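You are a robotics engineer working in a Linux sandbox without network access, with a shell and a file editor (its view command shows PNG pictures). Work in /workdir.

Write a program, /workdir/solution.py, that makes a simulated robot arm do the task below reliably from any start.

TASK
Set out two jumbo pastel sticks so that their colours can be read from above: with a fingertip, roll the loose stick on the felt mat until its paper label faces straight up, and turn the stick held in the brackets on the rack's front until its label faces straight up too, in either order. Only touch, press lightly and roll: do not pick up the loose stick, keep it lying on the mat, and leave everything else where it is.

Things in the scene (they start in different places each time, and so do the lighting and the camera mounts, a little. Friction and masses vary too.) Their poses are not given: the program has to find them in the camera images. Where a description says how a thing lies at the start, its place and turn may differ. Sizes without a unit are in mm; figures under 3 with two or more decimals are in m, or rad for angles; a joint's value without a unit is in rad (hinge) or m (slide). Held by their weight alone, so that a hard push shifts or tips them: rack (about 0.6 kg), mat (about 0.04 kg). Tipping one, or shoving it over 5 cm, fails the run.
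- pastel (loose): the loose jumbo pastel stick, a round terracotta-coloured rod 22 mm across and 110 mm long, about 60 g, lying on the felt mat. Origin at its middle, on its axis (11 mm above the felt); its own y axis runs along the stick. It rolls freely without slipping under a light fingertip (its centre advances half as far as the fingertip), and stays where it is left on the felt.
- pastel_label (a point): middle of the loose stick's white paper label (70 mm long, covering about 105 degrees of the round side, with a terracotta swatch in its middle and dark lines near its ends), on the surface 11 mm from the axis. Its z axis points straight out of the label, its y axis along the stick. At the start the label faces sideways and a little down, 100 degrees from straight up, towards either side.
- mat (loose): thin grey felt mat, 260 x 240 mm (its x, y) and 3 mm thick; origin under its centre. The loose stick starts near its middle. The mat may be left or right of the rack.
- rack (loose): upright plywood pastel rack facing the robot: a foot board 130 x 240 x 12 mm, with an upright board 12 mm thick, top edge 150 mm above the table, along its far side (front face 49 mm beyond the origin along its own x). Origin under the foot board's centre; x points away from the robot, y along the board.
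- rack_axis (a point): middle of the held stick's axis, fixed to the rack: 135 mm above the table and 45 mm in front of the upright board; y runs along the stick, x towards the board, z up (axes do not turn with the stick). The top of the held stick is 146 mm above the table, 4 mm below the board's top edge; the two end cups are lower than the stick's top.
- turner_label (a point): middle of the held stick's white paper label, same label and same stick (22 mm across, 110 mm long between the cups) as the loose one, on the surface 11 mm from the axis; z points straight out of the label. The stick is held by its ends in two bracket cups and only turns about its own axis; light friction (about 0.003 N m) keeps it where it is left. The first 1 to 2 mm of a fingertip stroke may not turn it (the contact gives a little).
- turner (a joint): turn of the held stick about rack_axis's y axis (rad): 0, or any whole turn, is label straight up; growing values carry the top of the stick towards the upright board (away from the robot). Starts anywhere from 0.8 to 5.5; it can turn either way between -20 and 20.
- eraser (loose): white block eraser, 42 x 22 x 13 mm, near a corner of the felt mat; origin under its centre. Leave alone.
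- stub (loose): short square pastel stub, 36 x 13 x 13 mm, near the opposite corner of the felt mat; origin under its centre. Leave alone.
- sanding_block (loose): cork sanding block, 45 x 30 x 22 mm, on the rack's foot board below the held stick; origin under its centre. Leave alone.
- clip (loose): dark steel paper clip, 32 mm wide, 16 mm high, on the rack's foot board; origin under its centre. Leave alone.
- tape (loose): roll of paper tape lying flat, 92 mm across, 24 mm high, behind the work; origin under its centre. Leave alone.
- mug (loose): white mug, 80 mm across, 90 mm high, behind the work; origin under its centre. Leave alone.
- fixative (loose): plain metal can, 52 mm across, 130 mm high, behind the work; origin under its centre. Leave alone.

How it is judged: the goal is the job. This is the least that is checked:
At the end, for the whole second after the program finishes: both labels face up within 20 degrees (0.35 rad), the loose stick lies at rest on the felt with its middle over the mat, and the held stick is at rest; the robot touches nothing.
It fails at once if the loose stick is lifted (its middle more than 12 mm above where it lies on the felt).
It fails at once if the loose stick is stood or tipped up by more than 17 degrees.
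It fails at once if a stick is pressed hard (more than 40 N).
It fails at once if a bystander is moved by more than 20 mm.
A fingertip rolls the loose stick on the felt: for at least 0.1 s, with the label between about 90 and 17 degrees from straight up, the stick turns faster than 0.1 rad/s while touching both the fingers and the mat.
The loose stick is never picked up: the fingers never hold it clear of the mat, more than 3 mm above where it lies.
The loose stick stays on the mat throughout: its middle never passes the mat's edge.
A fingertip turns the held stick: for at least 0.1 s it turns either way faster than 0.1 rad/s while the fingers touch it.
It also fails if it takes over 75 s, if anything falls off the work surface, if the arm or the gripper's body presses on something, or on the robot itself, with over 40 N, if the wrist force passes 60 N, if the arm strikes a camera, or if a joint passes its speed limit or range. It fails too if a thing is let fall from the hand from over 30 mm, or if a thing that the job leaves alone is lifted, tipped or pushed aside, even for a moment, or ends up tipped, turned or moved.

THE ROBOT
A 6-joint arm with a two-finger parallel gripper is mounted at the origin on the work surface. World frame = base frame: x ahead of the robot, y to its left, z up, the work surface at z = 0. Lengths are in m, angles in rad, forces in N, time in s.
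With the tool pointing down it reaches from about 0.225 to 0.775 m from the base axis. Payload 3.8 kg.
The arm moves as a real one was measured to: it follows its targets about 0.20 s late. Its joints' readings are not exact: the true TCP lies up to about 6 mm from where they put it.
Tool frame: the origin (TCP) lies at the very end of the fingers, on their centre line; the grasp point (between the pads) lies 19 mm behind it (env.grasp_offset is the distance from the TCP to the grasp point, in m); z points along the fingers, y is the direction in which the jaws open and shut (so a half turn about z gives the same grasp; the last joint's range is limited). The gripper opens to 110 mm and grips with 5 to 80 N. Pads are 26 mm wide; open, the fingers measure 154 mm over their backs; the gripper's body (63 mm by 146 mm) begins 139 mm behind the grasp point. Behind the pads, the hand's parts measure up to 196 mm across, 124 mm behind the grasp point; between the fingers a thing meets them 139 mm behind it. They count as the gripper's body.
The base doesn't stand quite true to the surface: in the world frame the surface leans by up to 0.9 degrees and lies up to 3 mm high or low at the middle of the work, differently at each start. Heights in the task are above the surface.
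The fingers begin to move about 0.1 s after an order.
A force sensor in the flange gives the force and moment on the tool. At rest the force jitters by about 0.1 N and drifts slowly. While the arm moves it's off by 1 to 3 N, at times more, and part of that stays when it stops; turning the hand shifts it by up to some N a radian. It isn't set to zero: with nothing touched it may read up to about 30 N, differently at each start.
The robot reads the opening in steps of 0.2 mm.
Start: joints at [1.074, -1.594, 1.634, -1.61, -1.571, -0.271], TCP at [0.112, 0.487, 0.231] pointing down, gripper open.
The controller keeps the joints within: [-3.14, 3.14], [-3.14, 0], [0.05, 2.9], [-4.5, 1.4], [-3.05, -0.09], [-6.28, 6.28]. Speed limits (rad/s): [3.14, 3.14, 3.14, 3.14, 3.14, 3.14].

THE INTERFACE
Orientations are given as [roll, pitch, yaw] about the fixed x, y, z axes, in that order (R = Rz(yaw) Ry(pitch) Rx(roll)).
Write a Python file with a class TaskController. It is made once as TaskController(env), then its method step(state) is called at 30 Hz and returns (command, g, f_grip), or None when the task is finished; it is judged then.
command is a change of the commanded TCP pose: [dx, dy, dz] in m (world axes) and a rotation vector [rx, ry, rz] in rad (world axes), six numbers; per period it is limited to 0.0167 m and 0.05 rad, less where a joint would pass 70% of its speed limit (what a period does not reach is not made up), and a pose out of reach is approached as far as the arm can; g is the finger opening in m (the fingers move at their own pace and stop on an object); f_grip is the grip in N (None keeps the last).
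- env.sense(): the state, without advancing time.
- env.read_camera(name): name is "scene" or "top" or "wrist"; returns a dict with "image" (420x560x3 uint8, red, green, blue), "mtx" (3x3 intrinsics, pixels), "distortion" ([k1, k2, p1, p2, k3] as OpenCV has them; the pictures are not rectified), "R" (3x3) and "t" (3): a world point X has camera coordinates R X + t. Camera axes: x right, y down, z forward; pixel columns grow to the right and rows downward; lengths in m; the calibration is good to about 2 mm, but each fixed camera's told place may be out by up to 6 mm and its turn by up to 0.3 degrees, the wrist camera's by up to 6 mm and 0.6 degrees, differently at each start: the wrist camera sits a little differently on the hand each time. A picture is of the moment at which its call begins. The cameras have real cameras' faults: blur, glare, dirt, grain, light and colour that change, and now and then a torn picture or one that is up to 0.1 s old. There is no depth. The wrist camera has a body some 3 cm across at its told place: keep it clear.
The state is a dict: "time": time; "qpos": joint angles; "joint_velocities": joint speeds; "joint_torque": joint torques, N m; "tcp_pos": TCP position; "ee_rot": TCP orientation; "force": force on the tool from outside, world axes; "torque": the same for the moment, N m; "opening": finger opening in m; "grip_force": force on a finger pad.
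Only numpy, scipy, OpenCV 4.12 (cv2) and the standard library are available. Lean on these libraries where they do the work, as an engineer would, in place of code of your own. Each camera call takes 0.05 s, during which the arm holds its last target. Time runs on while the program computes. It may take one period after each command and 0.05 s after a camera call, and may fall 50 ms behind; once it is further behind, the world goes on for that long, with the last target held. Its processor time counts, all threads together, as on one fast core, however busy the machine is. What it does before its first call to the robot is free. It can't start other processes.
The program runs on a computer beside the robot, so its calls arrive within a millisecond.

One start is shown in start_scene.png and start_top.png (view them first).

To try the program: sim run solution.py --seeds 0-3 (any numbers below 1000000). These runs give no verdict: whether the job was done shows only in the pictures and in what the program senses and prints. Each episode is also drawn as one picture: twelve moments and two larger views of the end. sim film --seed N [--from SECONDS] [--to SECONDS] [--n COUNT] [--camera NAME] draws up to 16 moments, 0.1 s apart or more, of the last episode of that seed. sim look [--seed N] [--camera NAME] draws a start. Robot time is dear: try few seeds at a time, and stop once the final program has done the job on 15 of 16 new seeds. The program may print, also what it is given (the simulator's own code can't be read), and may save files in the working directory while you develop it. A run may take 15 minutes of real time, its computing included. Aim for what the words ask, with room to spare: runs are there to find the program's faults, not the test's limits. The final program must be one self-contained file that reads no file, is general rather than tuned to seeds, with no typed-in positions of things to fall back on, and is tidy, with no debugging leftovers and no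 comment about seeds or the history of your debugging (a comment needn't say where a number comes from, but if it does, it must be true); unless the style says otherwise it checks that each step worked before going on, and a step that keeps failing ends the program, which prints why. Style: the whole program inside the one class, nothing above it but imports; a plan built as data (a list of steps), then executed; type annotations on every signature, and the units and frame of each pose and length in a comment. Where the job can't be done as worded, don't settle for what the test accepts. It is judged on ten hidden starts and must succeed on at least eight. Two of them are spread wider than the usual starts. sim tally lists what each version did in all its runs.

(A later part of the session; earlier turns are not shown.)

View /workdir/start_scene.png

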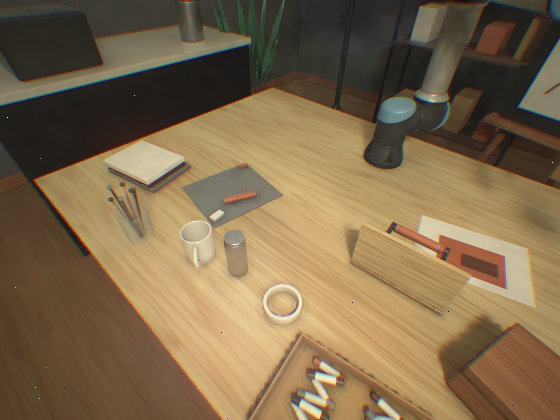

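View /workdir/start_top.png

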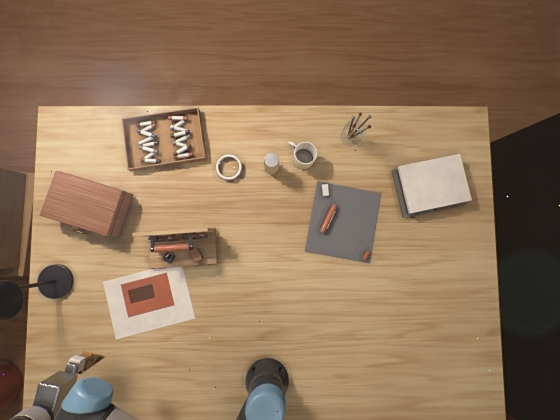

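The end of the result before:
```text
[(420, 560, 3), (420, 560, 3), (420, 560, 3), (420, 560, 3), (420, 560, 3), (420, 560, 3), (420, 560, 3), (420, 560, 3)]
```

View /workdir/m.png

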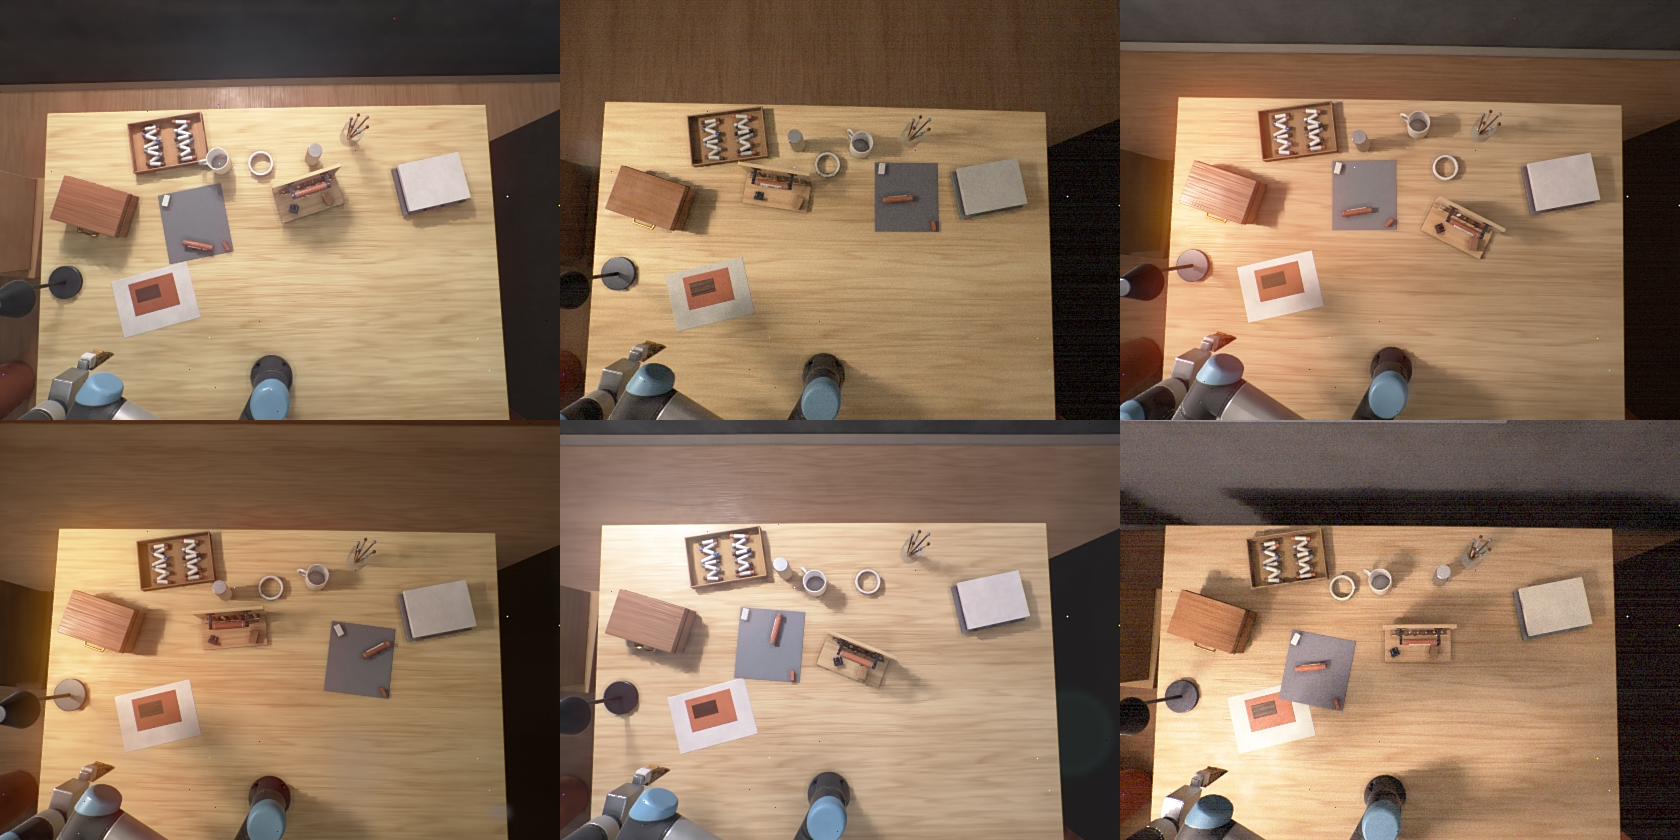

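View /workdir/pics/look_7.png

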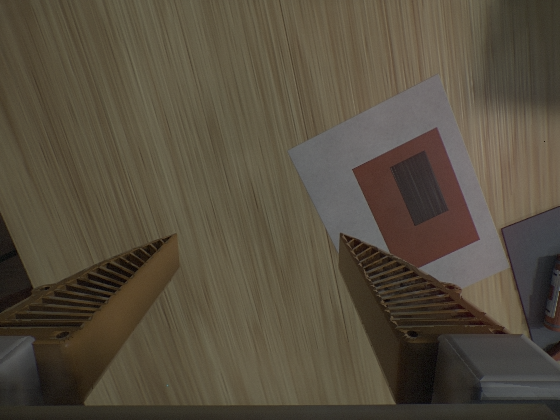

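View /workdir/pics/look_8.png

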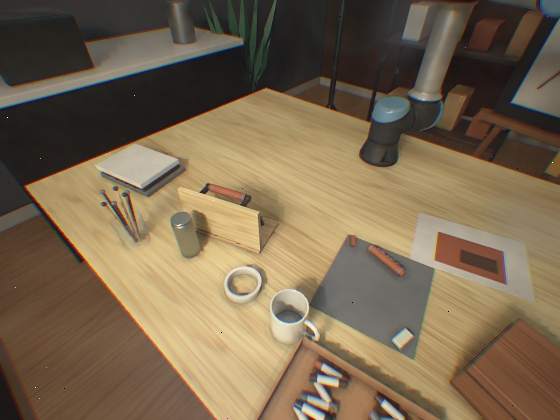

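```bash
cd /workdir; mkdir -p d; cat > p0.py <<'E'
import numpy as np, pickle, time, glob
class TaskController:
    def __init__(s, env):
        s.env=env
    def step(s, st):
        d={n:s.env.read_camera(n) for n in ('top','scene','wrist')}
        d['st']=st
        n=len(glob.glob('/workdir/d/s_*.pkl'))
        pickle.dump(d,open(f'/workdir/d/s_{n}.pkl','wb'))
        if n==0:
            np.set_printoptions(precision=4,suppress=True)
            print(st, s.env.grasp_offset)
            for k in ('top','scene','wrist'):
                c=d[k]; print(k,c['mtx'],c['distortion'],c['R'],-c['R'].T@c['t'])
        return None
E
sim run p0.py --seeds 0-7; ls d pics
```

```text
seed 0: ran (1.45 s)
  peaks (forces smoothed over 0.04 s; joint_speed as a share of its limit): {'wrist_N': 0.02, 'joint_speed': 0.0}
seed 1: ran (1.45 s)
  peaks (forces smoothed over 0.04 s; joint_speed as a share of its limit): {'wrist_N': 0.04, 'joint_speed': 0.0}
  printed:
    {'time': 0.0, 'qpos': array([ 1.0737, -1.5943,  1.6338, -1.6103, -1.5708, -0.2713]), 'joint_velocities': array([-0.0003,  0.0002, -0.0002, -0.0007,  0.0015,  0.0005]), 'joint_torque': array([ -0.3104, -23.2425, -24.5255,  -2.8633,   0.0343,   0.0524]), 'tcp_pos': array([0.1119, 0.4873, 0.2311]), 'ee_rot': array([-3.1416,  0.    , -1.7966]), 'force': array([ 0.7157, -5.0018, -2.212 ]), 'torque': array([ 0.0207, -0.0127,  0.0563]), 'grip_force': 0.0, 'opening': 0.11052599999999999} 0.0189
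    top [[342.4925   0.     279.115 ]
     [  0.     342.0987 208.6513]
     [  0.       0.       1.    ]] [-0.0547  0.0615  0.0004  0.0008 -0.0205] [[-0.0202 -0.9998 -0.0013]
     [-0.9973  0.0202 -0.0709]
     [ 0.0709 -0.0001 -0.9975]] [ 0.5094 -0.0321  1.2665]
    scene [[287.7   0.  279.5]
     [  0.  287.7 209.5]
     [  0.    0.    1. ]] [-0.0076  0.0103  0.      0.      0.    ] [[-0.653   0.7572  0.0139]
     [ 0.5039  0.4481 -0.7385]
     [-0.5655 -0.4752 -0.6741]] [1.026  0.3494 0.6203]
    wrist [[340.2      0.     280.3313]
     [  0.     339.885  211.2325]
     [  0.       0.       1.    ]] [-0.0533  0.0614 -0.0001  0.0003 -0.0201] [[ 0.9749 -0.2228  0.0005]
     [-0.2166 -0.9472  0.2365]
     [-0.0522 -0.2307 -0.9716]] [0.1405 0.5612 0.4522]
seed 2: ran (1.45 s)
  peaks (forces smoothed over 0.04 s; joint_speed as a share of its limit): {'wrist_N': 0.03, 'joint_speed': 0.0}
seed 3: ran (1.45 s)
  peaks (forces smoothed over 0.04 s; joint_speed as a share of its limit): {'wrist_N': 0.04, 'joint_speed': 0.0}
seed 4: ran (1.45 s)
  peaks (forces smoothed over 0.04 s; joint_speed as a share of its limit): {'wrist_N': 0.02, 'joint_speed': 0.0}
seed 5: ran (1.45 s)
  peaks (forces smoothed over 0.04 s; joint_speed as a share of its limit): {'wrist_N': 0.04, 'joint_speed': 0.0}
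seed 6: ran (1.45 s)
  peaks (forces smoothed over 0.04 s; joint_speed as a share of its limit): {'wrist_N': 0.02, 'joint_speed': 0.0}
seed 7: ran (1.45 s)
  peaks (forces smoothed over 0.04 s; joint_speed as a share of its limit): {'wrist_N': 0.02, 'joint_speed': 0.0}
8 run
d:
s_0.pkl
s_1.pkl
s_2.pkl
s_3.pkl
s_4.pkl
s_5.pkl
s_6.pkl
s_7.pkl

pics:
look_1.png
look_2.png
look_3.png
look_4.png
look_5.png
look_6.png
look_7.png
look_8.png
```

```bash
cd /workdir; cat > v0.py <<'E'
import pickle,numpy as np,cv2
from scipy.spatial.transform import Rotation as Ro
np.set_printoptions(precision=4,suppress=True)
out=[]
for i in range(8):
    d=pickle.load(open(f'd/s_{i}.pkl','rb'))
    st=d['st'];Rt=Ro.from_euler('xyz',st['ee_rot']).as_matrix();c=d['wrist']
    print(Rt.T@(-c['R'].T@c['t']-st['tcp_pos']), (Rt.T@c['R'].T).ravel(), -d['top']['R'].T@d['top']['t'])
    c=d['top']
    xs=np.arange(0.85,0.2,-0.0015);ys=np.arange(.55,-.55,-0.0015)
    X,Y=np.meshgrid(xs,ys,indexing='ij');P=np.stack([X,Y,0*X+.014],-1).reshape(-1,3)
    uv=cv2.projectPoints(P,cv2.Rodrigues(c['R'])[0],c['t'],c['mtx'],np.array(c['distortion']))[0].reshape(*X.shape,2).astype('f4')
    out.append(cv2.remap(c['image'][...,::-1],uv,None,cv2.INTER_CUBIC))
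cv2.imwrite('m.png',np.vstack([np.hstack(out[i:i+2]) for i in (0,2,4,6)]))
E
python3 v0.py
```

View /workdir/m.png

```text
[-0.0784 -0.0113 -0.2211] [-0.0011  0.9716  0.2366 -1.     -0.0009 -0.0007 -0.0005 -0.2366  0.9716] [ 0.5094 -0.0321  1.2665]
[-0.0784 -0.0113 -0.2212] [-0.0011  0.9716  0.2365 -1.     -0.0009 -0.0007 -0.0005 -0.2365  0.9716] [ 0.5018 -0.0294  1.2702]
[-0.0784 -0.0113 -0.2211] [-0.0011  0.9716  0.2365 -1.     -0.0009 -0.0008 -0.0005 -0.2365  0.9716] [ 0.4992 -0.0385  1.2683]
[-0.0784 -0.0113 -0.2212] [-0.0011  0.9716  0.2365 -1.     -0.0009 -0.0007 -0.0005 -0.2365  0.9716] [ 0.5115 -0.0542  1.2471]
[-0.0784 -0.0113 -0.2212] [-0.0011  0.9716  0.2365 -1.     -0.0009 -0.0007 -0.0005 -0.2365  0.9716] [ 0.506  -0.0429  1.2728]
[-0.0784 -0.0113 -0.2211] [-0.0011  0.9716  0.2366 -1.     -0.0009 -0.0007 -0.0005 -0.2366  0.9716] [ 0.504  -0.0375  1.2559]
[-0.0784 -0.0113 -0.2211] [-0.0011  0.9716  0.2365 -1.     -0.001  -0.0007 -0.0005 -0.2366  0.9716] [ 0.5443 -0.0506  1.262 ]
[-0.0784 -0.0113 -0.2211] [-0.0011  0.9716  0.2366 -1.     -0.0009 -0.0007 -0.0005 -0.2366  0.9716] [ 0.4817 -0.0578  1.2501]
```

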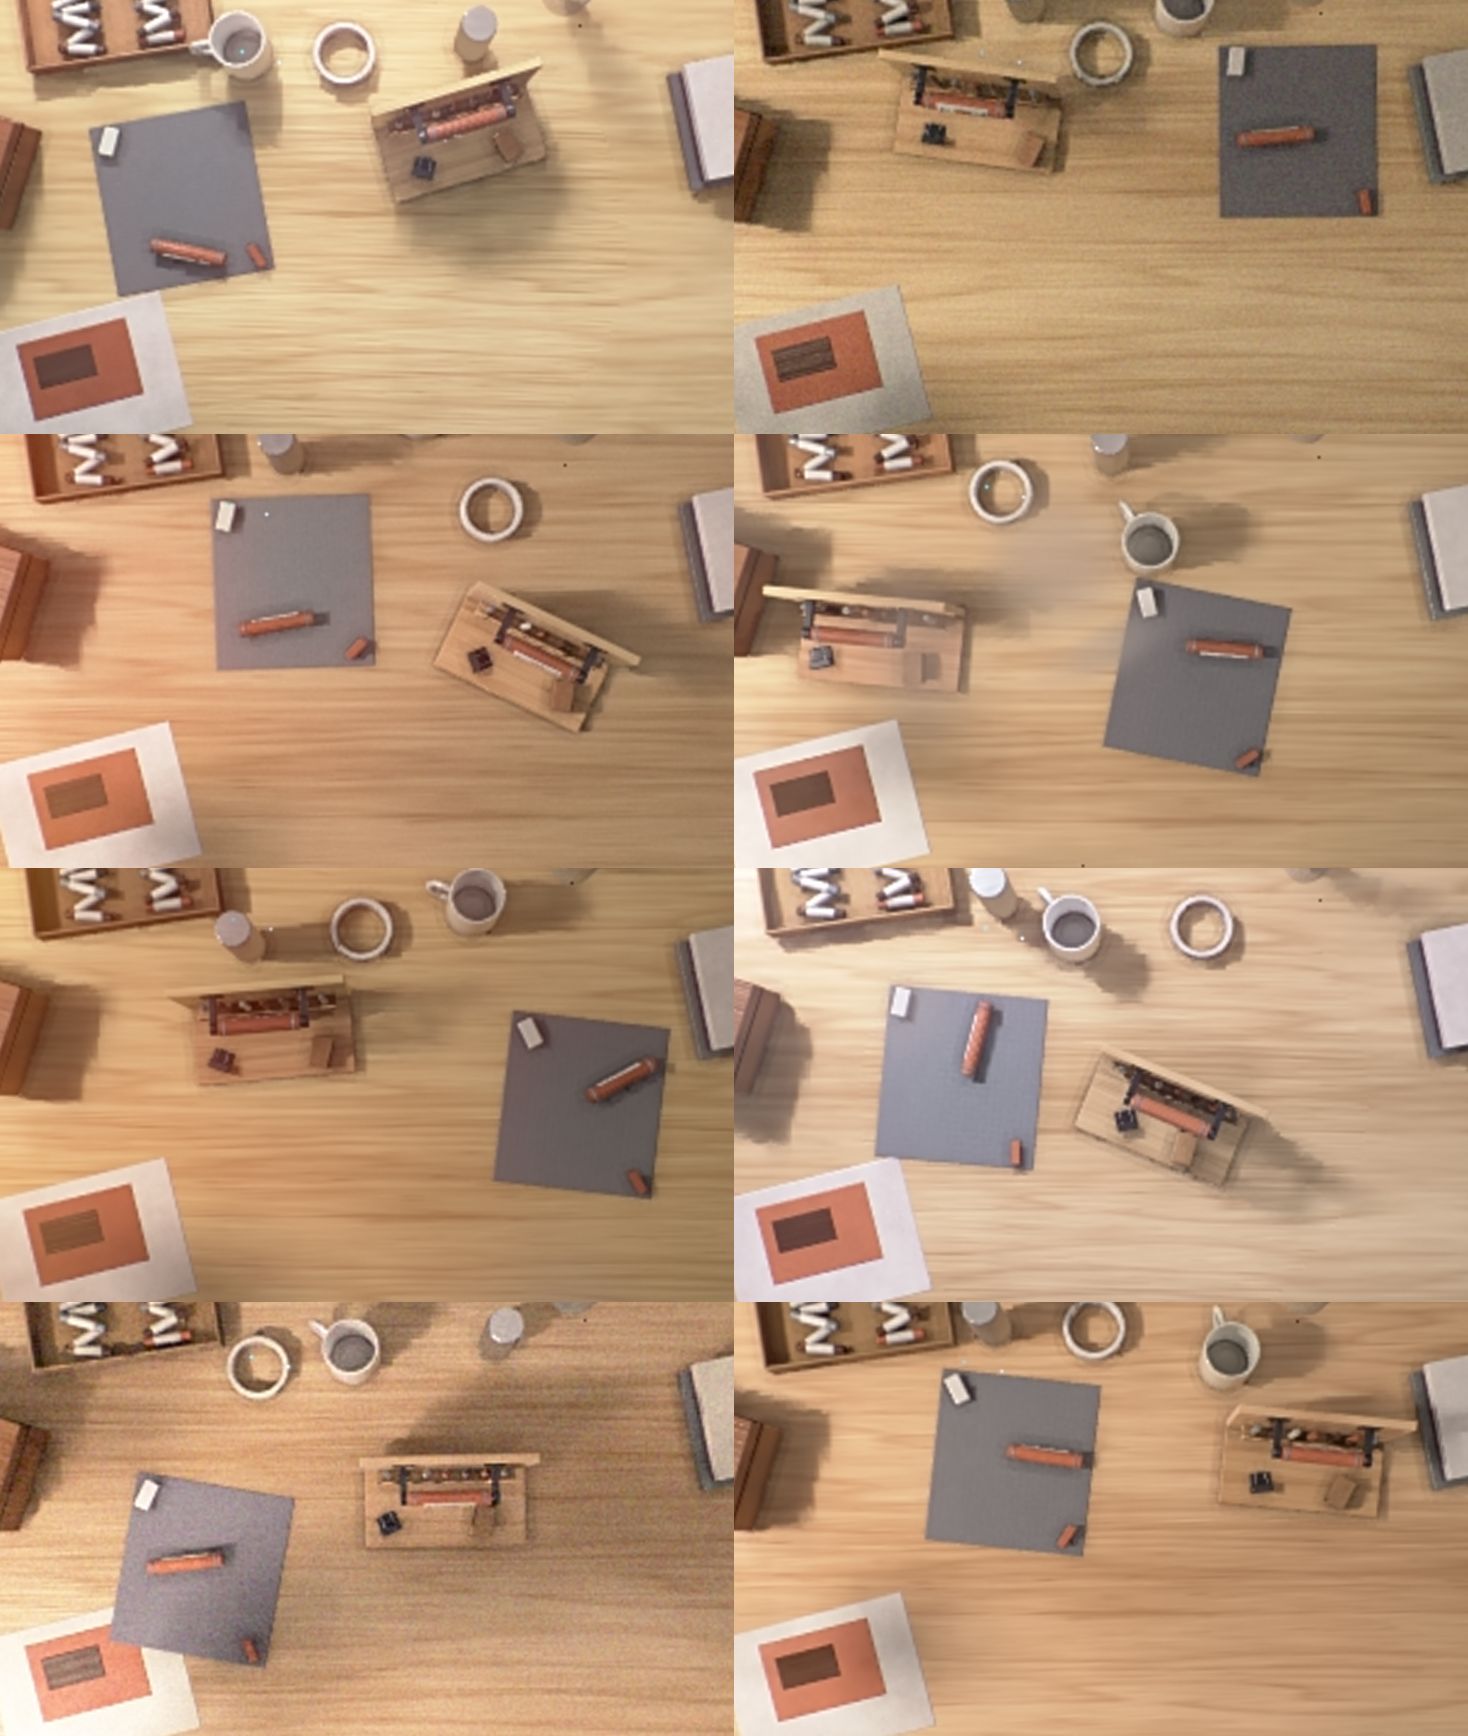

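```bash
cd /workdir; cat > v1.py <<'E'
import pickle,numpy as np,cv2,glob,time,sys
np.set_printoptions(precision=4,suppress=True)
def project(c,P):
    Q=P@c['R'].T+c['t'];x=Q[...,0]/Q[...,2];y=Q[...,1]/Q[...,2]
    k1,k2,p1,p2,k3=c['distortion'];r=x*x+y*y;g=1+r*(k1+r*(k2+r*k3))
    K=c['mtx']
    return np.stack([K[0,0]*(x*g+2*p1*x*y+p2*(r+2*x*x))+K[0,2],K[1,1]*(y*g+p1*(r+2*y*y)+2*p2*x*y)+K[1,2]],-1).astype('f4')
C=0.003
def find(c,held):
    z=0.135 if held else 0.014
    xs=np.arange(0.15,0.85,C);ys=np.arange(-.6,.6,C)
    X,Y=np.meshgrid(xs,ys,indexing='ij')
    im=cv2.remap(cv2.GaussianBlur(c['image'].astype('f4'),(0,0),.5),project(c,np.stack([X,Y,0*X+z],-1)),None,cv2.INTER_LINEAR)
    L=np.log(im+8);red=L[...,0]-L[...,1];warm=L[...,0]-L[...,2];lum=L[...,0]
    best=[]
    H,W=red.shape
    for yaw in np.radians(np.arange(-60,61,5) if held else np.arange(-90,90,6)):
        ca,sa=np.cos(yaw),np.sin(yaw)
        # rotated frame: rows along across-direction, cols along stick
        n=470;o=np.array([.5,0])
        M=np.array([[ca,sa,0],[-sa,ca,0]],float)  # col(y)=ca*j+sa*i ; row(x)=-sa*j+ca*i
        M[:,2]=np.array([W/2,H/2])-M[:,:2]@[n/2,n/2]
        F=cv2.warpAffine(np.dstack([red,warm,lum]),M,(n,n),flags=cv2.INTER_LINEAR|cv2.WARP_INVERSE_MAP,borderMode=cv2.BORDER_REPLICATE)
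        def box(k,a,u,wa,wu):
            b=cv2.blur(F[...,k],(int(wu/3)|1,int(wa/3)|1))
            return np.roll(b,(-round(a/3),-round(u/3)),(0,1))
        if held:
            ends=np.minimum(box(0,0,-45,15,15),box(0,0,45,15,15))
            s1=ends-np.maximum(box(0,-27,-30,15,50),box(0,-27,30,15,50))
            s2=np.minimum(box(2,0,45,15,15)-box(2,12,60,39,9),box(2,0,-45,15,15)-box(2,12,-60,39,9))
            s=np.minimum(s1*2,s2)+.25*(s1*2+s2)
        else:
            bar=np.minimum(np.minimum(box(0,0,-36,15,33),box(0,0,36,15,33)),box(0,0,0,15,33))
            s=bar-np.maximum(np.maximum(box(0,24,0,15,105),box(0,-24,0,15,105)),.5*(box(0,0,66,15,9)+box(0,0,-66,15,9)))
            s=s+.5*(box(1,0,0,15,105)-np.maximum(box(1,24,0,15,105),box(1,-24,0,15,105)))
        s=cv2.warpAffine(s,M,(W,H))
        s[(np.hypot(X,Y)>.78)|(X<.2)|(abs(Y)>.52)]=-9
        best.append((yaw,s))
    S=np.stack([b[1] for b in best]);m=S.max(0);res=[]
    for _ in range(2):
        i,j=np.unravel_index(m.argmax(),m.shape);res.append((m[i,j],X[i,j],Y[i,j],best[S[:,i,j].argmax()][0]))
        m[np.hypot(X-X[i,j],Y-Y[i,j])<.06]=-9
    return np.array(res)
if __name__=='__main__':
  for f in sorted(glob.glob('d/s_*.pkl')):
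    d=pickle.load(open(f,'rb'));t=time.time()
    print(f,find(d['top'],0).ravel(),find(d['top'],1).ravel(),time.time()-t)
E
python3 v1.py
```

```text
d/s_0.pkl [ 0.4089  0.468   0.264  -0.2094  0.2227  0.333   0.462   0.2094] [ 0.2868  0.477   0.195   0.      0.2562  0.654  -0.138   0.3491] 1.1674046516418457
d/s_1.pkl [ 0.6225  0.645  -0.264   0.      0.2638  0.345   0.459   0.2094] [ 0.5409  0.678   0.183  -0.0873  0.448   0.633  -0.24    0.0873] 1.20125412940979
d/s_2.pkl [ 0.5222  0.564   0.135   0.2094  0.1213  0.564   0.519  -1.4661] [ 0.3278  0.516  -0.237  -0.4363  0.3068  0.546   0.054  -0.5236] 1.2925987243652344
d/s_3.pkl [ 0.5206  0.531  -0.186  -0.1047  0.1818  0.546   0.384  -0.1047] [ 0.3262  0.525  -0.174  -0.0873  0.305   0.507   0.441  -0.2618] 1.2177786827087402
d/s_4.pkl [ 0.542   0.531  -0.384   0.5236  0.158   0.63    0.189  -0.5236] [ 0.4311  0.606   0.144   0.      0.2703  0.531  -0.348   0.4363] 1.2545742988586426
d/s_5.pkl [ 0.5367  0.594   0.183   1.3614  0.2382  0.477  -0.105  -0.4189] [ 0.4401  0.483  -0.099  -0.4363  0.2181  0.723   0.279   0.1745] 1.339721918106079
d/s_6.pkl [ 0.565   0.459   0.27    0.1047  0.2776  0.561  -0.126   0.    ] [ 0.4691  0.555  -0.117   0.      0.3217  0.465   0.24    0.0873] 1.2217321395874023
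d/s_7.pkl [ 0.6159  0.618   0.084  -0.1047  0.1692  0.621   0.024   0.3142] [ 0.4467  0.606  -0.306  -0.0873  0.4017  0.606   0.069  -0.0873] 1.3568215370178223
```

```bash
cd /workdir; sed -i 's/^def find(c,held):/def find(c,held,avoid=None):/; s/^    S=np.stack(\[b\[1\] for b in best\]);m=S.max(0);res=\[\]/&\n    if avoid is not None: m[np.hypot(X-avoid[0],Y-avoid[1])<.16]=-9/' v1.py
sed '/^if __name__/,$d' v1.py > base.py
cat >> base.py <<'E'
from scipy.spatial.transform import Rotation as Ro
class Base:
    def __init__(s, env):
        s.env=env;s.g=0.;s.log=[];s.pics=[];s.gen=s.run();s.p=None;s.tag=''
    def step(s,st):
        s.st=st
        if s.p is None: s.p=st['tcp_pos'].copy();s.R=Ro.from_euler('xyz',st['ee_rot'])
        s.log.append((s.tag,st,s.p.copy()))
        try: c=next(s.gen)
        except StopIteration:
            n='%s_%d'%(s.name,int(s.key*1e4));print(n)
            pickle.dump((s.log,s.pics),open(f'/workdir/d/{n}.pkl','wb'));return None
        s.p=s.p+c[:3];s.R=Ro.from_rotvec(c[3:])*s.R
        return c,s.g,20.
    def wait(s,t):
        for _ in range(round(t*30)): yield np.zeros(6)
    def move(s,p,yaw,v=.3,settle=.5):
        d=np.array(p)-s.p;r=(Ro.from_euler('xyz',[np.pi,0,yaw])*s.R.inv()).as_rotvec()
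        T=max(np.linalg.norm(d)/v*1.57,np.linalg.norm(r)/1.4*1.57,.3);n=int(T*30)+1
        for k in np.diff(.5-.5*np.cos(np.linspace(0,np.pi,n+1))): yield np.r_[d,r]*k
        yield from s.wait(settle)
    def snap(s,tag,cam='wrist'):
        c=s.env.read_camera(cam);s.pics.append((tag,c,s.st));return c
E
cat base.py > p1.py; cat >> p1.py <<'E'
class TaskController(Base):
    name='a'
    def run(s):
        c=s.snap('top','top');l=find(c,0)[0];h=find(c,1,l[1:3])[0];s.key=l[1]+abs(l[2]);print(l,h)
        s.pics.append(('det',l,h))
        for nm,o,z in (('h',h,.146),('l',l,.025)):
            yaw=o[3]+np.pi;x=np.array([np.cos(yaw),np.sin(yaw),0]);p=np.array([o[1],o[2],z])
            yield from s.move([p[0],p[1],.23],yaw,settle=0)
            yield from s.move(p+[0,0,.03]+.03*x,yaw);s.snap(nm+'0')
            yield from s.move(p+[0,0,.03],yaw);s.snap(nm+'1')
            yield from s.move(p+[0,0,.03]+.08*x,yaw);s.snap(nm+'2')
            if nm=='h': yield from s.move([s.p[0],s.p[1],.23],yaw,settle=0)
        yield from s.move(p+[0,0,.03]+.03*x,yaw,settle=0)
        yield from s.move(p+[0,0,.03]-.03*x,yaw+np.pi-.001);s.snap('l3');s.snap('sc','scene')
        q=p-.045*x*np.sign(x[0]);q[2]=.02
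        yield from s.move(q+[0,0,.02],yaw+np.pi-.001);yield from s.move(q,yaw+np.pi-.001)
        s.tag='touch'
        f0=np.mean([l[1]['force'][2] for l in s.log[-5:]])
        while s.st['force'][2]-f0<3 and s.p[2]>-.012: yield np.array([0,0,-.006/30,0,0,0])
        yield from s.wait(.8);s.snap('t')
        for _ in range(40): yield np.array([0,0,.003/30,0,0,0])
        yield from s.wait(.3)
E
sim run p1.py --seeds 2-3;ls d
```

```text
seed 2: ran (25.5 s, 0.23 s of it while the program computed)
  peaks (forces smoothed over 0.04 s; joint_speed as a share of its limit): {'wrist_N': 9.17, 'joint_speed': 0.43}
  printed:
    [ 0.6225  0.645  -0.264   0.    ] [ 0.5409  0.678   0.183  -0.0873]
    a_9090
seed 3: ran (26.11 s, 0.28 s of it while the program computed)
  peaks (forces smoothed over 0.04 s; joint_speed as a share of its limit): {'wrist_N': 10.48, 'joint_speed': 0.44}
  printed:
    [0.5222 0.564  0.135  0.2094] [ 0.3278  0.516  -0.237  -0.4363]
    a_6990
seed 2 drawn, picture: /workdir/pics/film_10_2.png
seed 3 drawn, picture: /workdir/pics/film_10_3.png
2 run
a_6990.pkl
a_9090.pkl
s_0.pkl
s_1.pkl
s_2.pkl
s_3.pkl
s_4.pkl
s_5.pkl
s_6.pkl
s_7.pkl
```

```bash
cd /workdir; cat > v2.py <<'E'
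import pickle,numpy as np,cv2,sys
np.set_printoptions(precision=4,suppress=True,linewidth=150)
for n in ('a_9090','a_6990'):
    log,pics=pickle.load(open(f'd/{n}.pkl','rb'))
    ims=[p[1]['image'][...,::-1] for p in pics[2:]]
    cv2.imwrite(n+'.png',np.vstack([np.hstack(ims[i:i+3]) for i in (0,3,6)]))
log,pics=pickle.load(open(f'd/a_9090.pkl','rb'))
L=[l for l in log if l[0]=='touch']
for t,st,p in L[:20:2]+L[-95::2]: print('%.2f %.2f %.2f'%(st['time'],p[2]*1e3,st['tcp_pos'][2]*1e3),st['force'],(st['tcp_pos']-p)[:2]*1e3,st['opening'])
E
python3 v2.py; python3 -c "import matplotlib"
```

View /workdir/a_9090.png

View /workdir/a_6990.png

```text
18.75 19.80 20.09 [-1.7195  1.3466 -7.2508] [-0.003  -0.0076] 0.000507
18.82 19.40 20.01 [-1.6225  1.5662 -7.1424] [0.0065 0.0045] 0.000507
18.88 19.00 19.87 [-1.6397  1.4996 -7.3594] [ 0.0044 -0.0034] 0.000507
18.95 18.60 19.61 [-1.6502  1.8482 -7.2697] [ 0.0169 -0.0174] 0.000507
19.02 18.20 19.29 [-1.7983  1.6645 -7.4924] [ 0.0238 -0.0078] 0.000507
19.08 17.80 18.92 [-1.8705  1.39   -7.327 ] [0.0033 0.0069] 0.000507
19.15 17.40 18.56 [-1.7881  1.4758 -7.0894] [ 0.009  -0.0017] 0.000507
19.22 17.00 18.16 [-1.8289  1.509  -7.3081] [0.0107 0.0066] 0.000507
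19.28 16.60 17.77 [-1.8529  1.5917 -7.1417] [0.0136 0.014 ] 0.000507
19.35 16.20 17.37 [-1.8275  1.3748 -7.1554] [0.0061 0.0193] 0.000507
21.02 6.20 7.39 [-1.4751  1.8465 -7.008 ] [0.0091 0.0027] 0.000507
21.08 5.80 7.00 [-1.5063  1.8729 -7.186 ] [ 0.0109 -0.0081] 0.000507
21.15 5.40 6.57 [-1.9533  1.4127 -7.2799] [0.0063 0.0287] 0.000507
21.22 5.00 6.18 [-2.1031  2.0311 -7.1208] [0.0066 0.0051] 0.000507
21.28 4.60 5.79 [-1.9077  1.8071 -7.2476] [ 0.0083 -0.0062] 0.000507
21.35 4.20 5.40 [-1.8099  1.6463 -7.1344] [ 0.0135 -0.0149] 0.000507
21.42 3.80 4.97 [-1.5247  1.6698 -7.3038] [0.0046 0.0154] 0.000507
21.48 3.40 4.57 [-1.8051  1.4897 -7.1221] [0.014  0.0137] 0.000507
21.55 3.00 4.17 [-1.591   1.459  -7.2544] [0.0075 0.0183] 0.000507
21.62 2.60 3.77 [-1.8794  1.5858 -7.1532] [0.0002 0.0141] 0.000507
21.68 2.20 3.45 [-2.3485  1.6246 -4.589 ] [ 0.0593 -0.0281] 0.000507
21.75 2.00 3.21 [-2.8607  1.9097 -2.7011] [ 0.1241 -0.0504] 0.000507
21.82 2.00 2.98 [-3.0135  2.3004 -0.8407] [ 0.1666 -0.1054] 0.000507
21.88 2.00 2.84 [-3.5574  2.1433  0.6234] [ 0.1961 -0.122 ] 0.000507
21.95 2.00 2.79 [-3.7368  2.5367  0.8611] [ 0.2404 -0.1392] 0.000507
22.02 2.00 2.77 [-3.8811  2.3764  1.225 ] [ 0.2519 -0.148 ] 0.000507
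22.08 2.00 2.73 [-3.891   2.7485  1.4212] [ 0.2435 -0.1514] 0.000507
22.15 2.00 2.72 [-4.0195  2.6828  1.5709] [ 0.2491 -0.146 ] 0.000507
22.22 2.00 2.74 [-3.835   2.7723  1.5758] [ 0.2627 -0.1797] 0.000507
22.28 2.00 2.72 [-4.1679  2.7505  1.7222] [ 0.2632 -0.1516] 0.000507
22.35 2.00 2.70 [-4.0695  2.6751  1.566 ] [ 0.261  -0.1545] 0.000507
22.42 2.00 2.72 [-3.9295  2.7853  1.6044] [ 0.253  -0.1532] 0.000507
22.48 2.00 2.72 [-3.9263  2.6856  1.5066] [ 0.2688 -0.155 ] 0.000507
22.60 2.10 2.71 [-4.1172  2.7314  1.5456] [ 0.263  -0.1414] 0.000507
22.67 2.30 2.71 [-4.026   2.7954  1.4193] [ 0.261 -0.145] 0.000507
22.73 2.50 2.76 [-3.9509  2.7007  1.0831] [ 0.244  -0.1278] 0.000507
22.80 2.70 2.83 [-3.7577  2.2289  0.1203] [ 0.2274 -0.1355] 0.000507
22.87 2.90 2.94 [-3.2827  2.2978 -0.8154] [ 0.2179 -0.1143] 0.000507
22.93 3.10 3.04 [-3.055   2.0088 -1.8952] [ 0.1823 -0.1027] 0.000507
23.00 3.30 3.16 [-3.0744  1.8853 -2.591 ] [ 0.1515 -0.1097] 0.000507
23.07 3.50 3.27 [-2.6755  2.0195 -3.7832] [ 0.1161 -0.0743] 0.000507
23.13 3.70 3.36 [-2.5511  1.6253 -4.47  ] [ 0.0813 -0.0495] 0.000507
23.20 3.90 3.52 [-2.0185  1.6521 -5.3832] [ 0.0749 -0.0348] 0.000507
23.27 4.10 3.66 [-1.7995  1.3737 -6.3192] [ 0.0535 -0.0335] 0.000507
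23.33 4.30 3.78 [-1.6716  1.4627 -6.6875] [ 0.0273 -0.0008] 0.000507
23.40 4.50 3.94 [-1.7289  1.6428 -7.0762] [0.0128 0.0146] 0.000507
23.47 4.70 4.12 [-1.8596  1.2419 -7.0474] [0.0002 0.0141] 0.000507
23.53 4.90 4.34 [-1.6305  1.2187 -7.0706] [0.0127 0.0001] 0.000507
23.60 5.10 4.52 [-1.9075  1.2633 -6.9409] [-0.0006  0.0002] 0.000507
23.67 5.30 4.73 [-1.8848  1.3454 -7.0817] [0.0079 0.003 ] 0.000507
23.73 5.50 4.93 [-1.6073  1.4406 -7.0002] [0.0065 0.0096] 0.000507
23.80 5.70 5.14 [-1.7254  1.2271 -6.8264] [0.017  0.0065] 0.000507
23.87 5.90 5.33 [-1.705   1.1814 -7.0149] [0.0065 0.0051] 0.000507
23.93 6.00 5.52 [-2.0548  1.1117 -7.1552] [-0.0025 -0.0029] 0.000507
24.00 6.00 5.72 [-1.87    1.2642 -7.0711] [0.0133 0.0047] 0.000507
24.07 6.00 5.85 [-1.8495  1.3445 -7.2193] [0.0222 0.0079] 0.000507
24.13 6.00 5.92 [-1.7212  1.44   -6.883 ] [0.0041 0.0018] 0.000507
24.20 6.00 5.97 [-1.8513  1.3187 -6.7978] [0.0139 0.0088] 0.000507
Traceback (most recent call last):
  File "<string>", line 1, in <module>
    import matplotlib
ModuleNotFoundError: No module named 'matplotlib'
```

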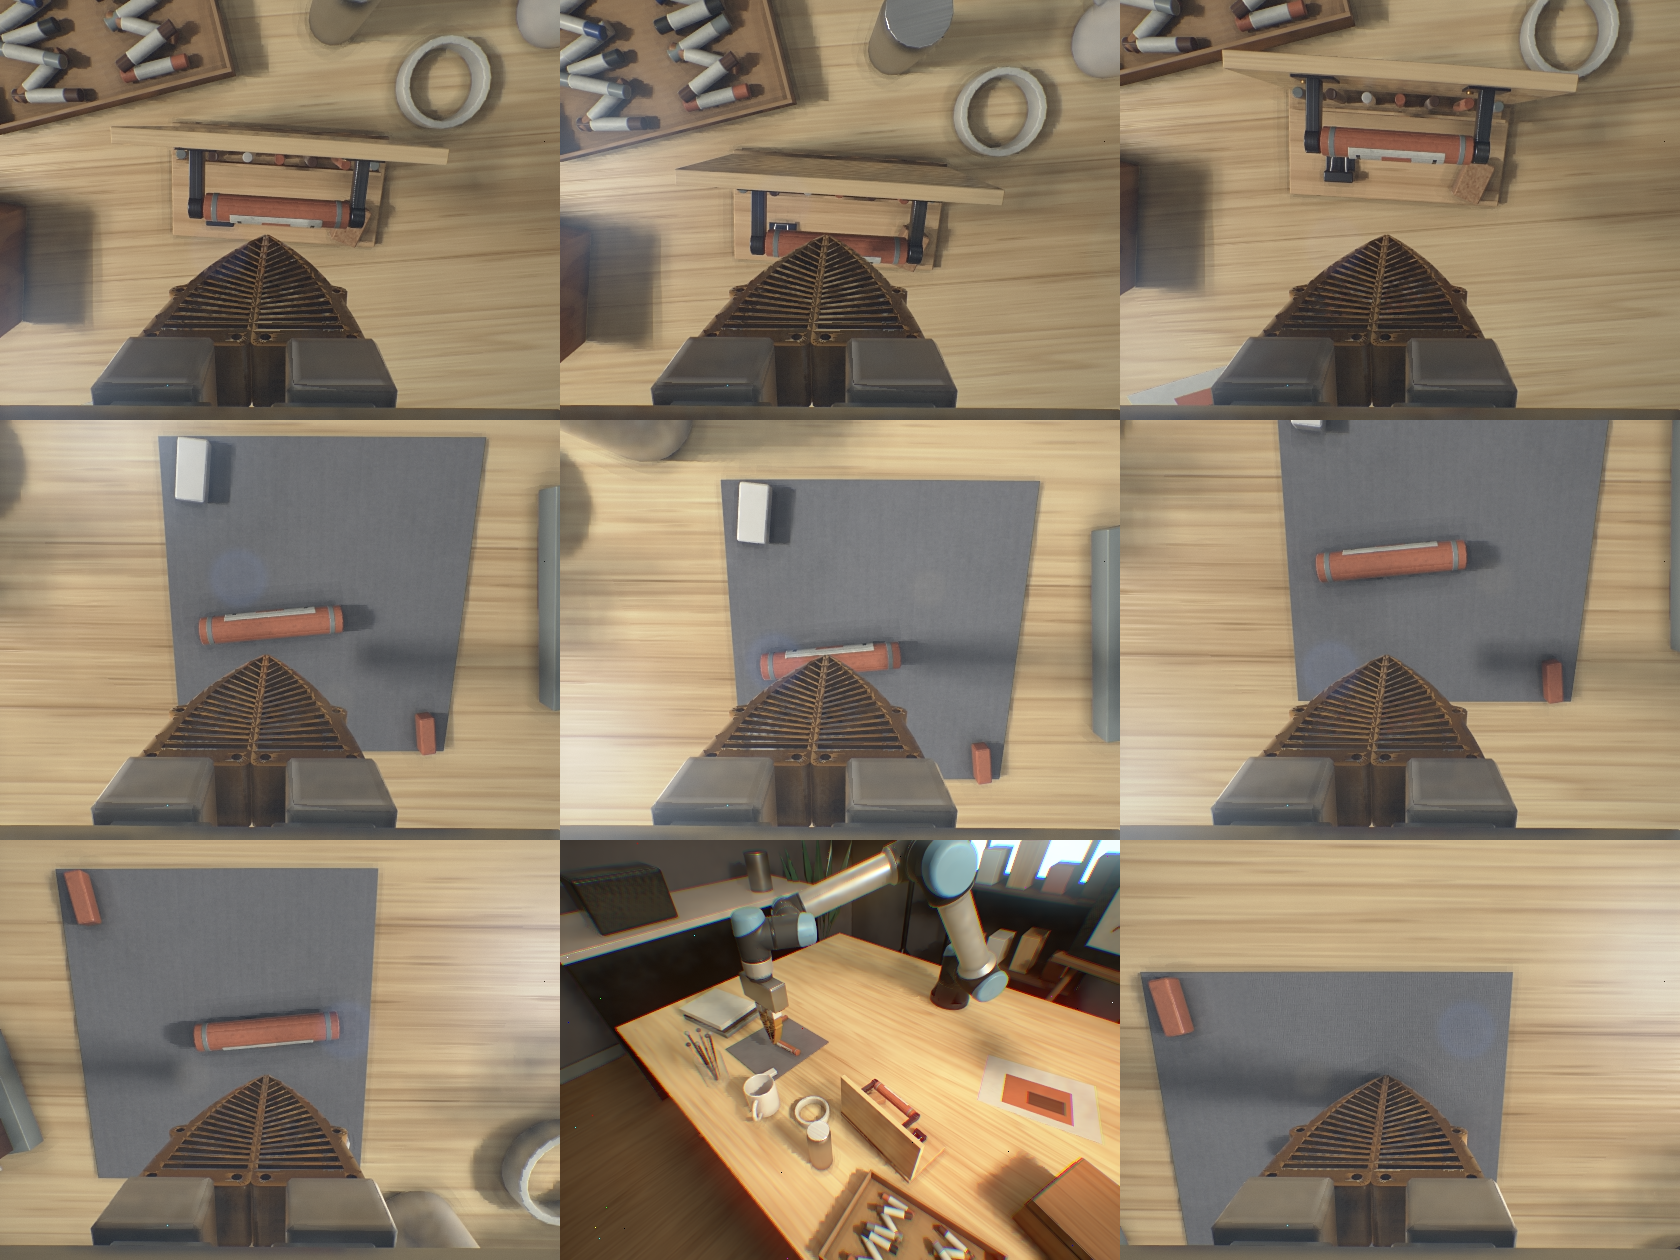

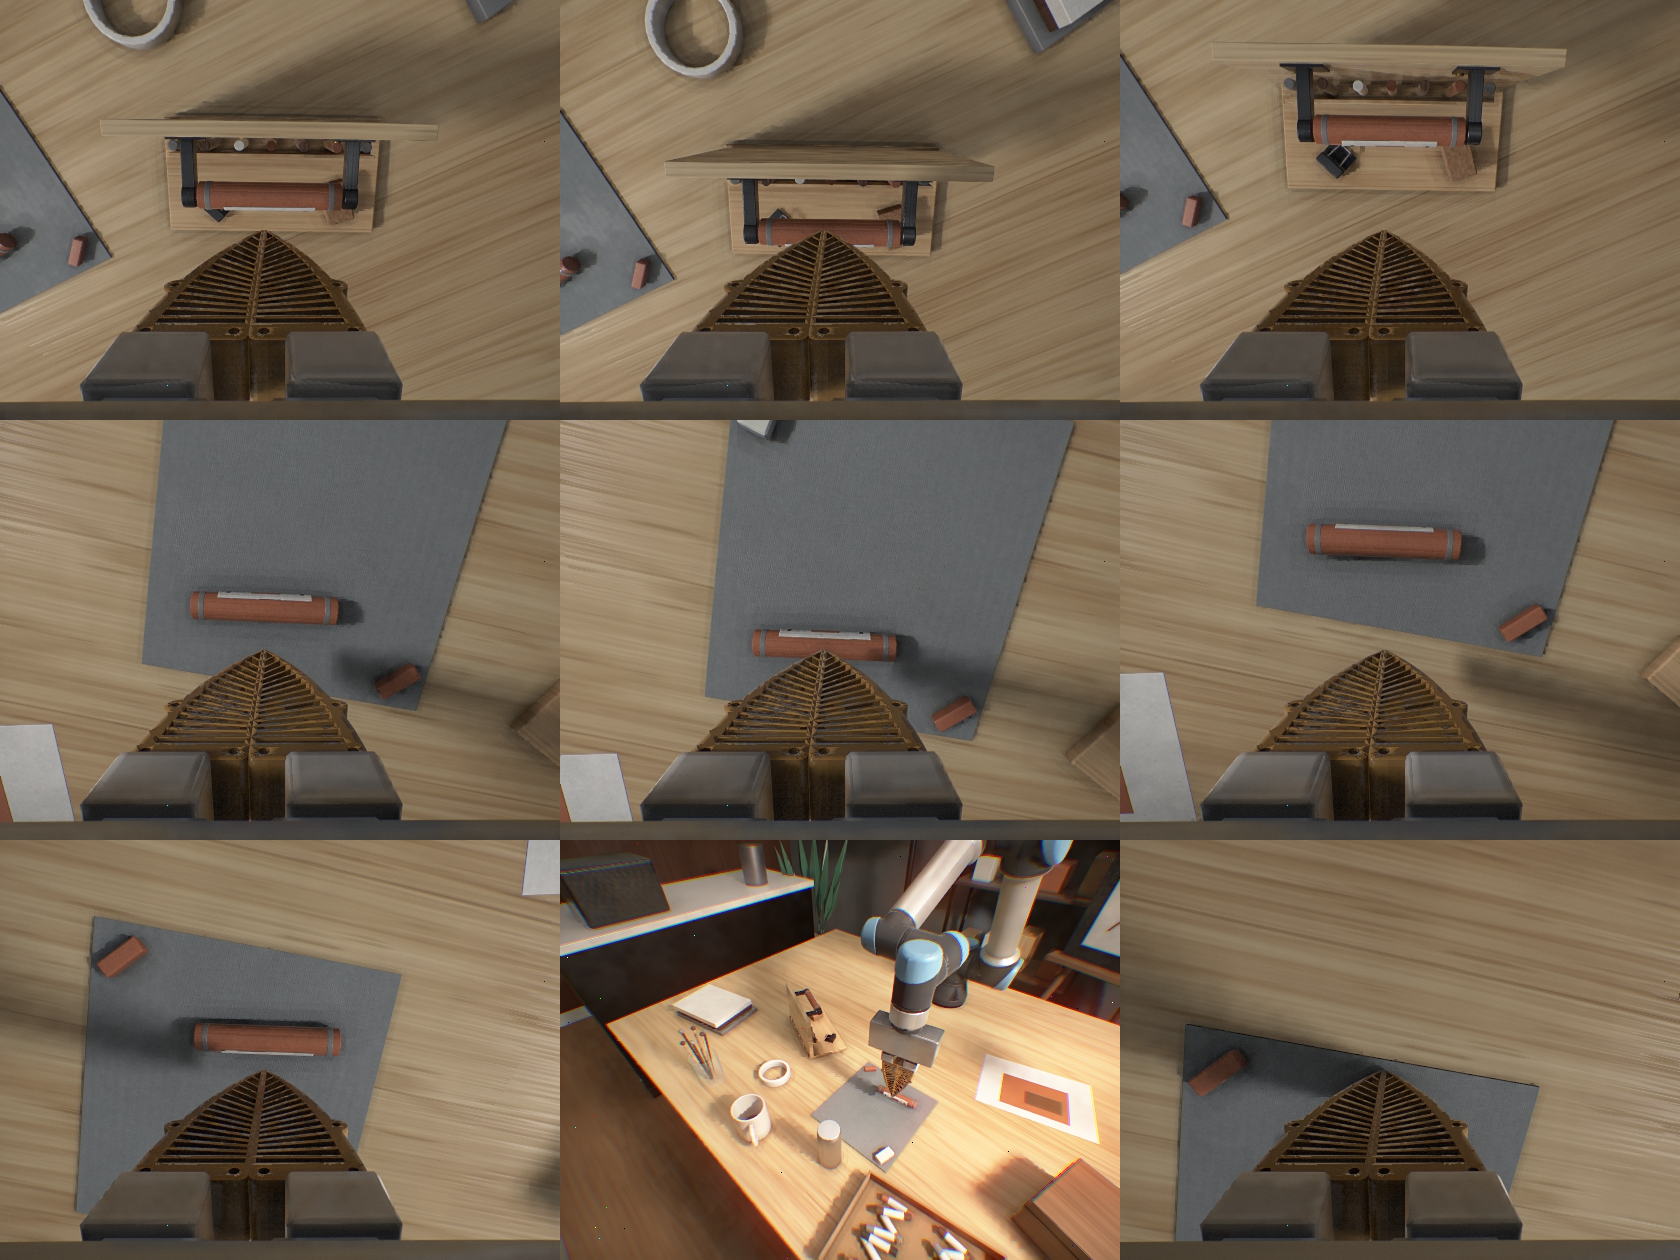

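```bash
cd /workdir; cat > v3.py <<'E'
import pickle,numpy as np,cv2,sys
from v1 import project
rows=[]
for n in ('a_9090','a_6990'):
    log,pics=pickle.load(open(f'd/{n}.pkl','rb'));_,l,h=pics[1]
    P={p[0]:p[1] for p in pics};r=[]
    for k in ('h0','h2','l0','l1'):
        o=h if k[0]=='h' else l
        u,v=project(P[k],np.array([o[1],o[2],.135 if k[0]=='h' else .014])).astype(int)
        r.append(cv2.resize(P[k]['image'][v-35:v+35,u-100:u+100,::-1],None,fx=4,fy=4,interpolation=cv2.INTER_CUBIC))
    rows.append(np.vstack(r))
cv2.imwrite('m.png',np.hstack(rows))
c=P['l0'];st=[p[2] for p in pics if p[0]=='l0'][0]
from scipy.spatial.transform import Rotation as Ro
R=Ro.from_euler('xyz',st['ee_rot']).as_matrix()
for x in (-.013,-.0065,0,.013): print(x,project(c,st['tcp_pos']+R[:,0]*x))
E
python3 v3.py
```

View /workdir/m.png

```bash
cd /workdir; sim film --seed 3 --from 18 --to 22 --n 2 --camera side 2>&1 | tail -3
```

View /workdir/pics/film_10_3.png

```text
-0.013 [263.3952 227.8418]
-0.0065 [263.5006 236.9814]
0 [263.6058 245.9948]
0.013 [263.8158 263.6464]
```

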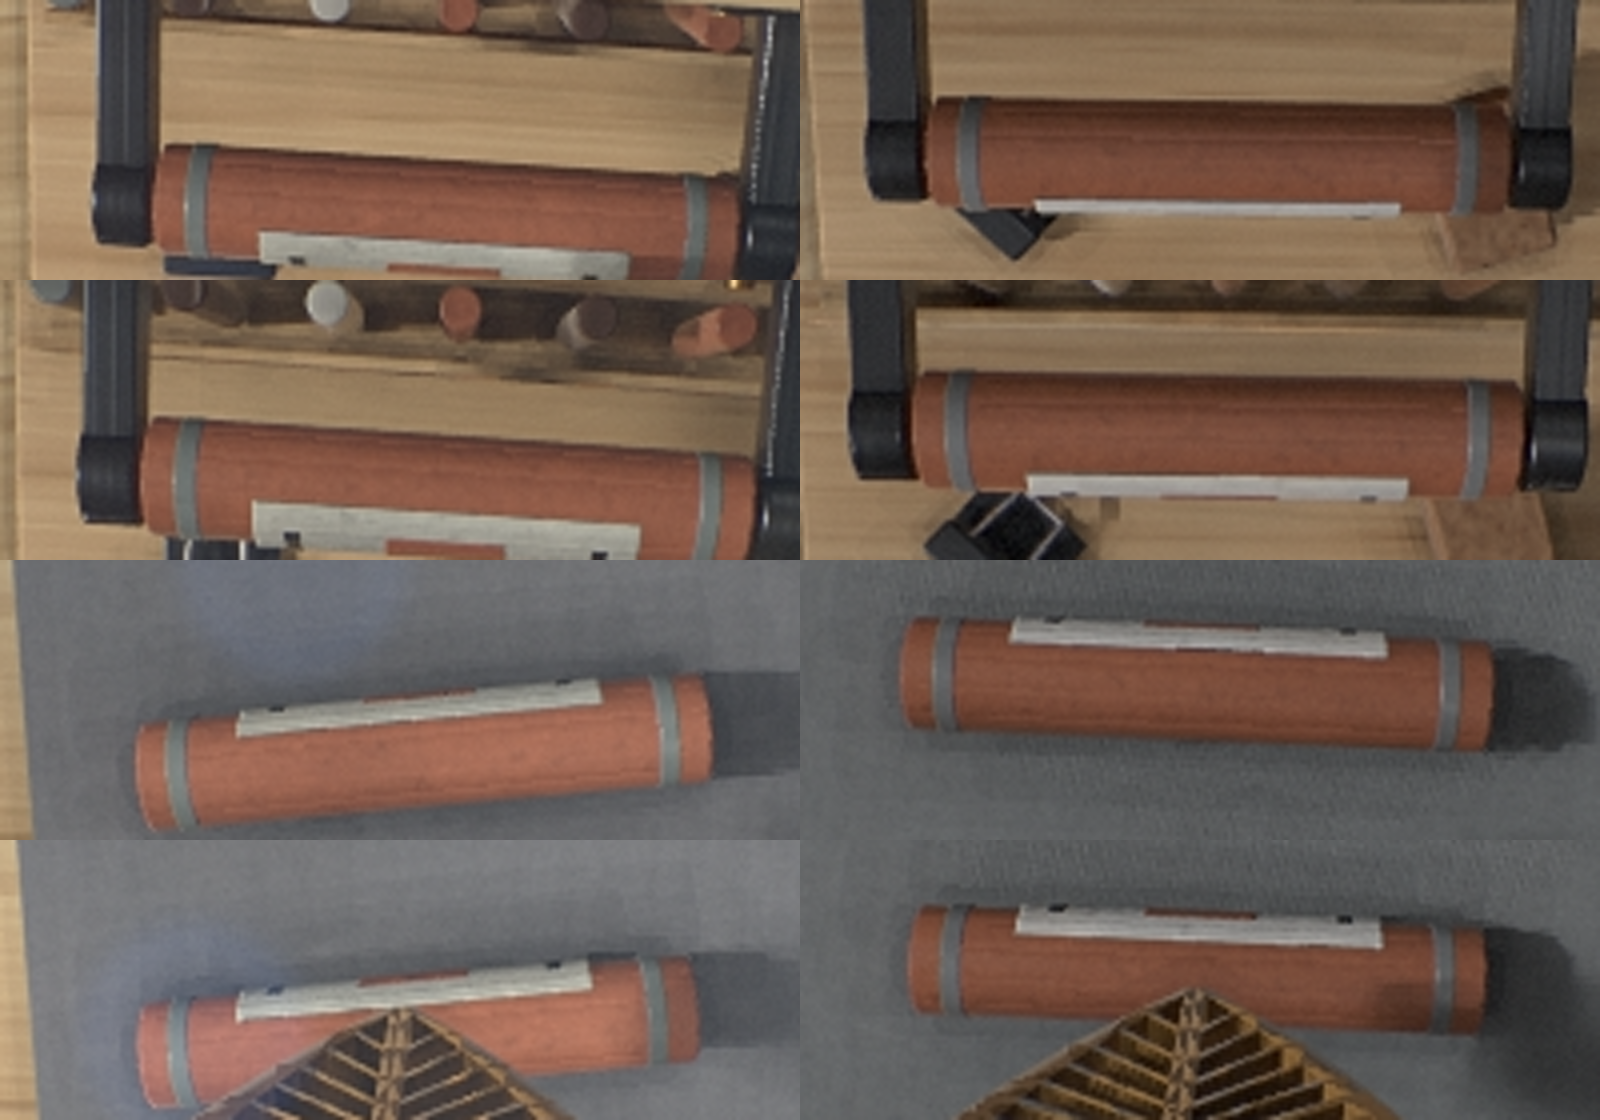

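```text
refused: cameras: scene, top, wrist
```

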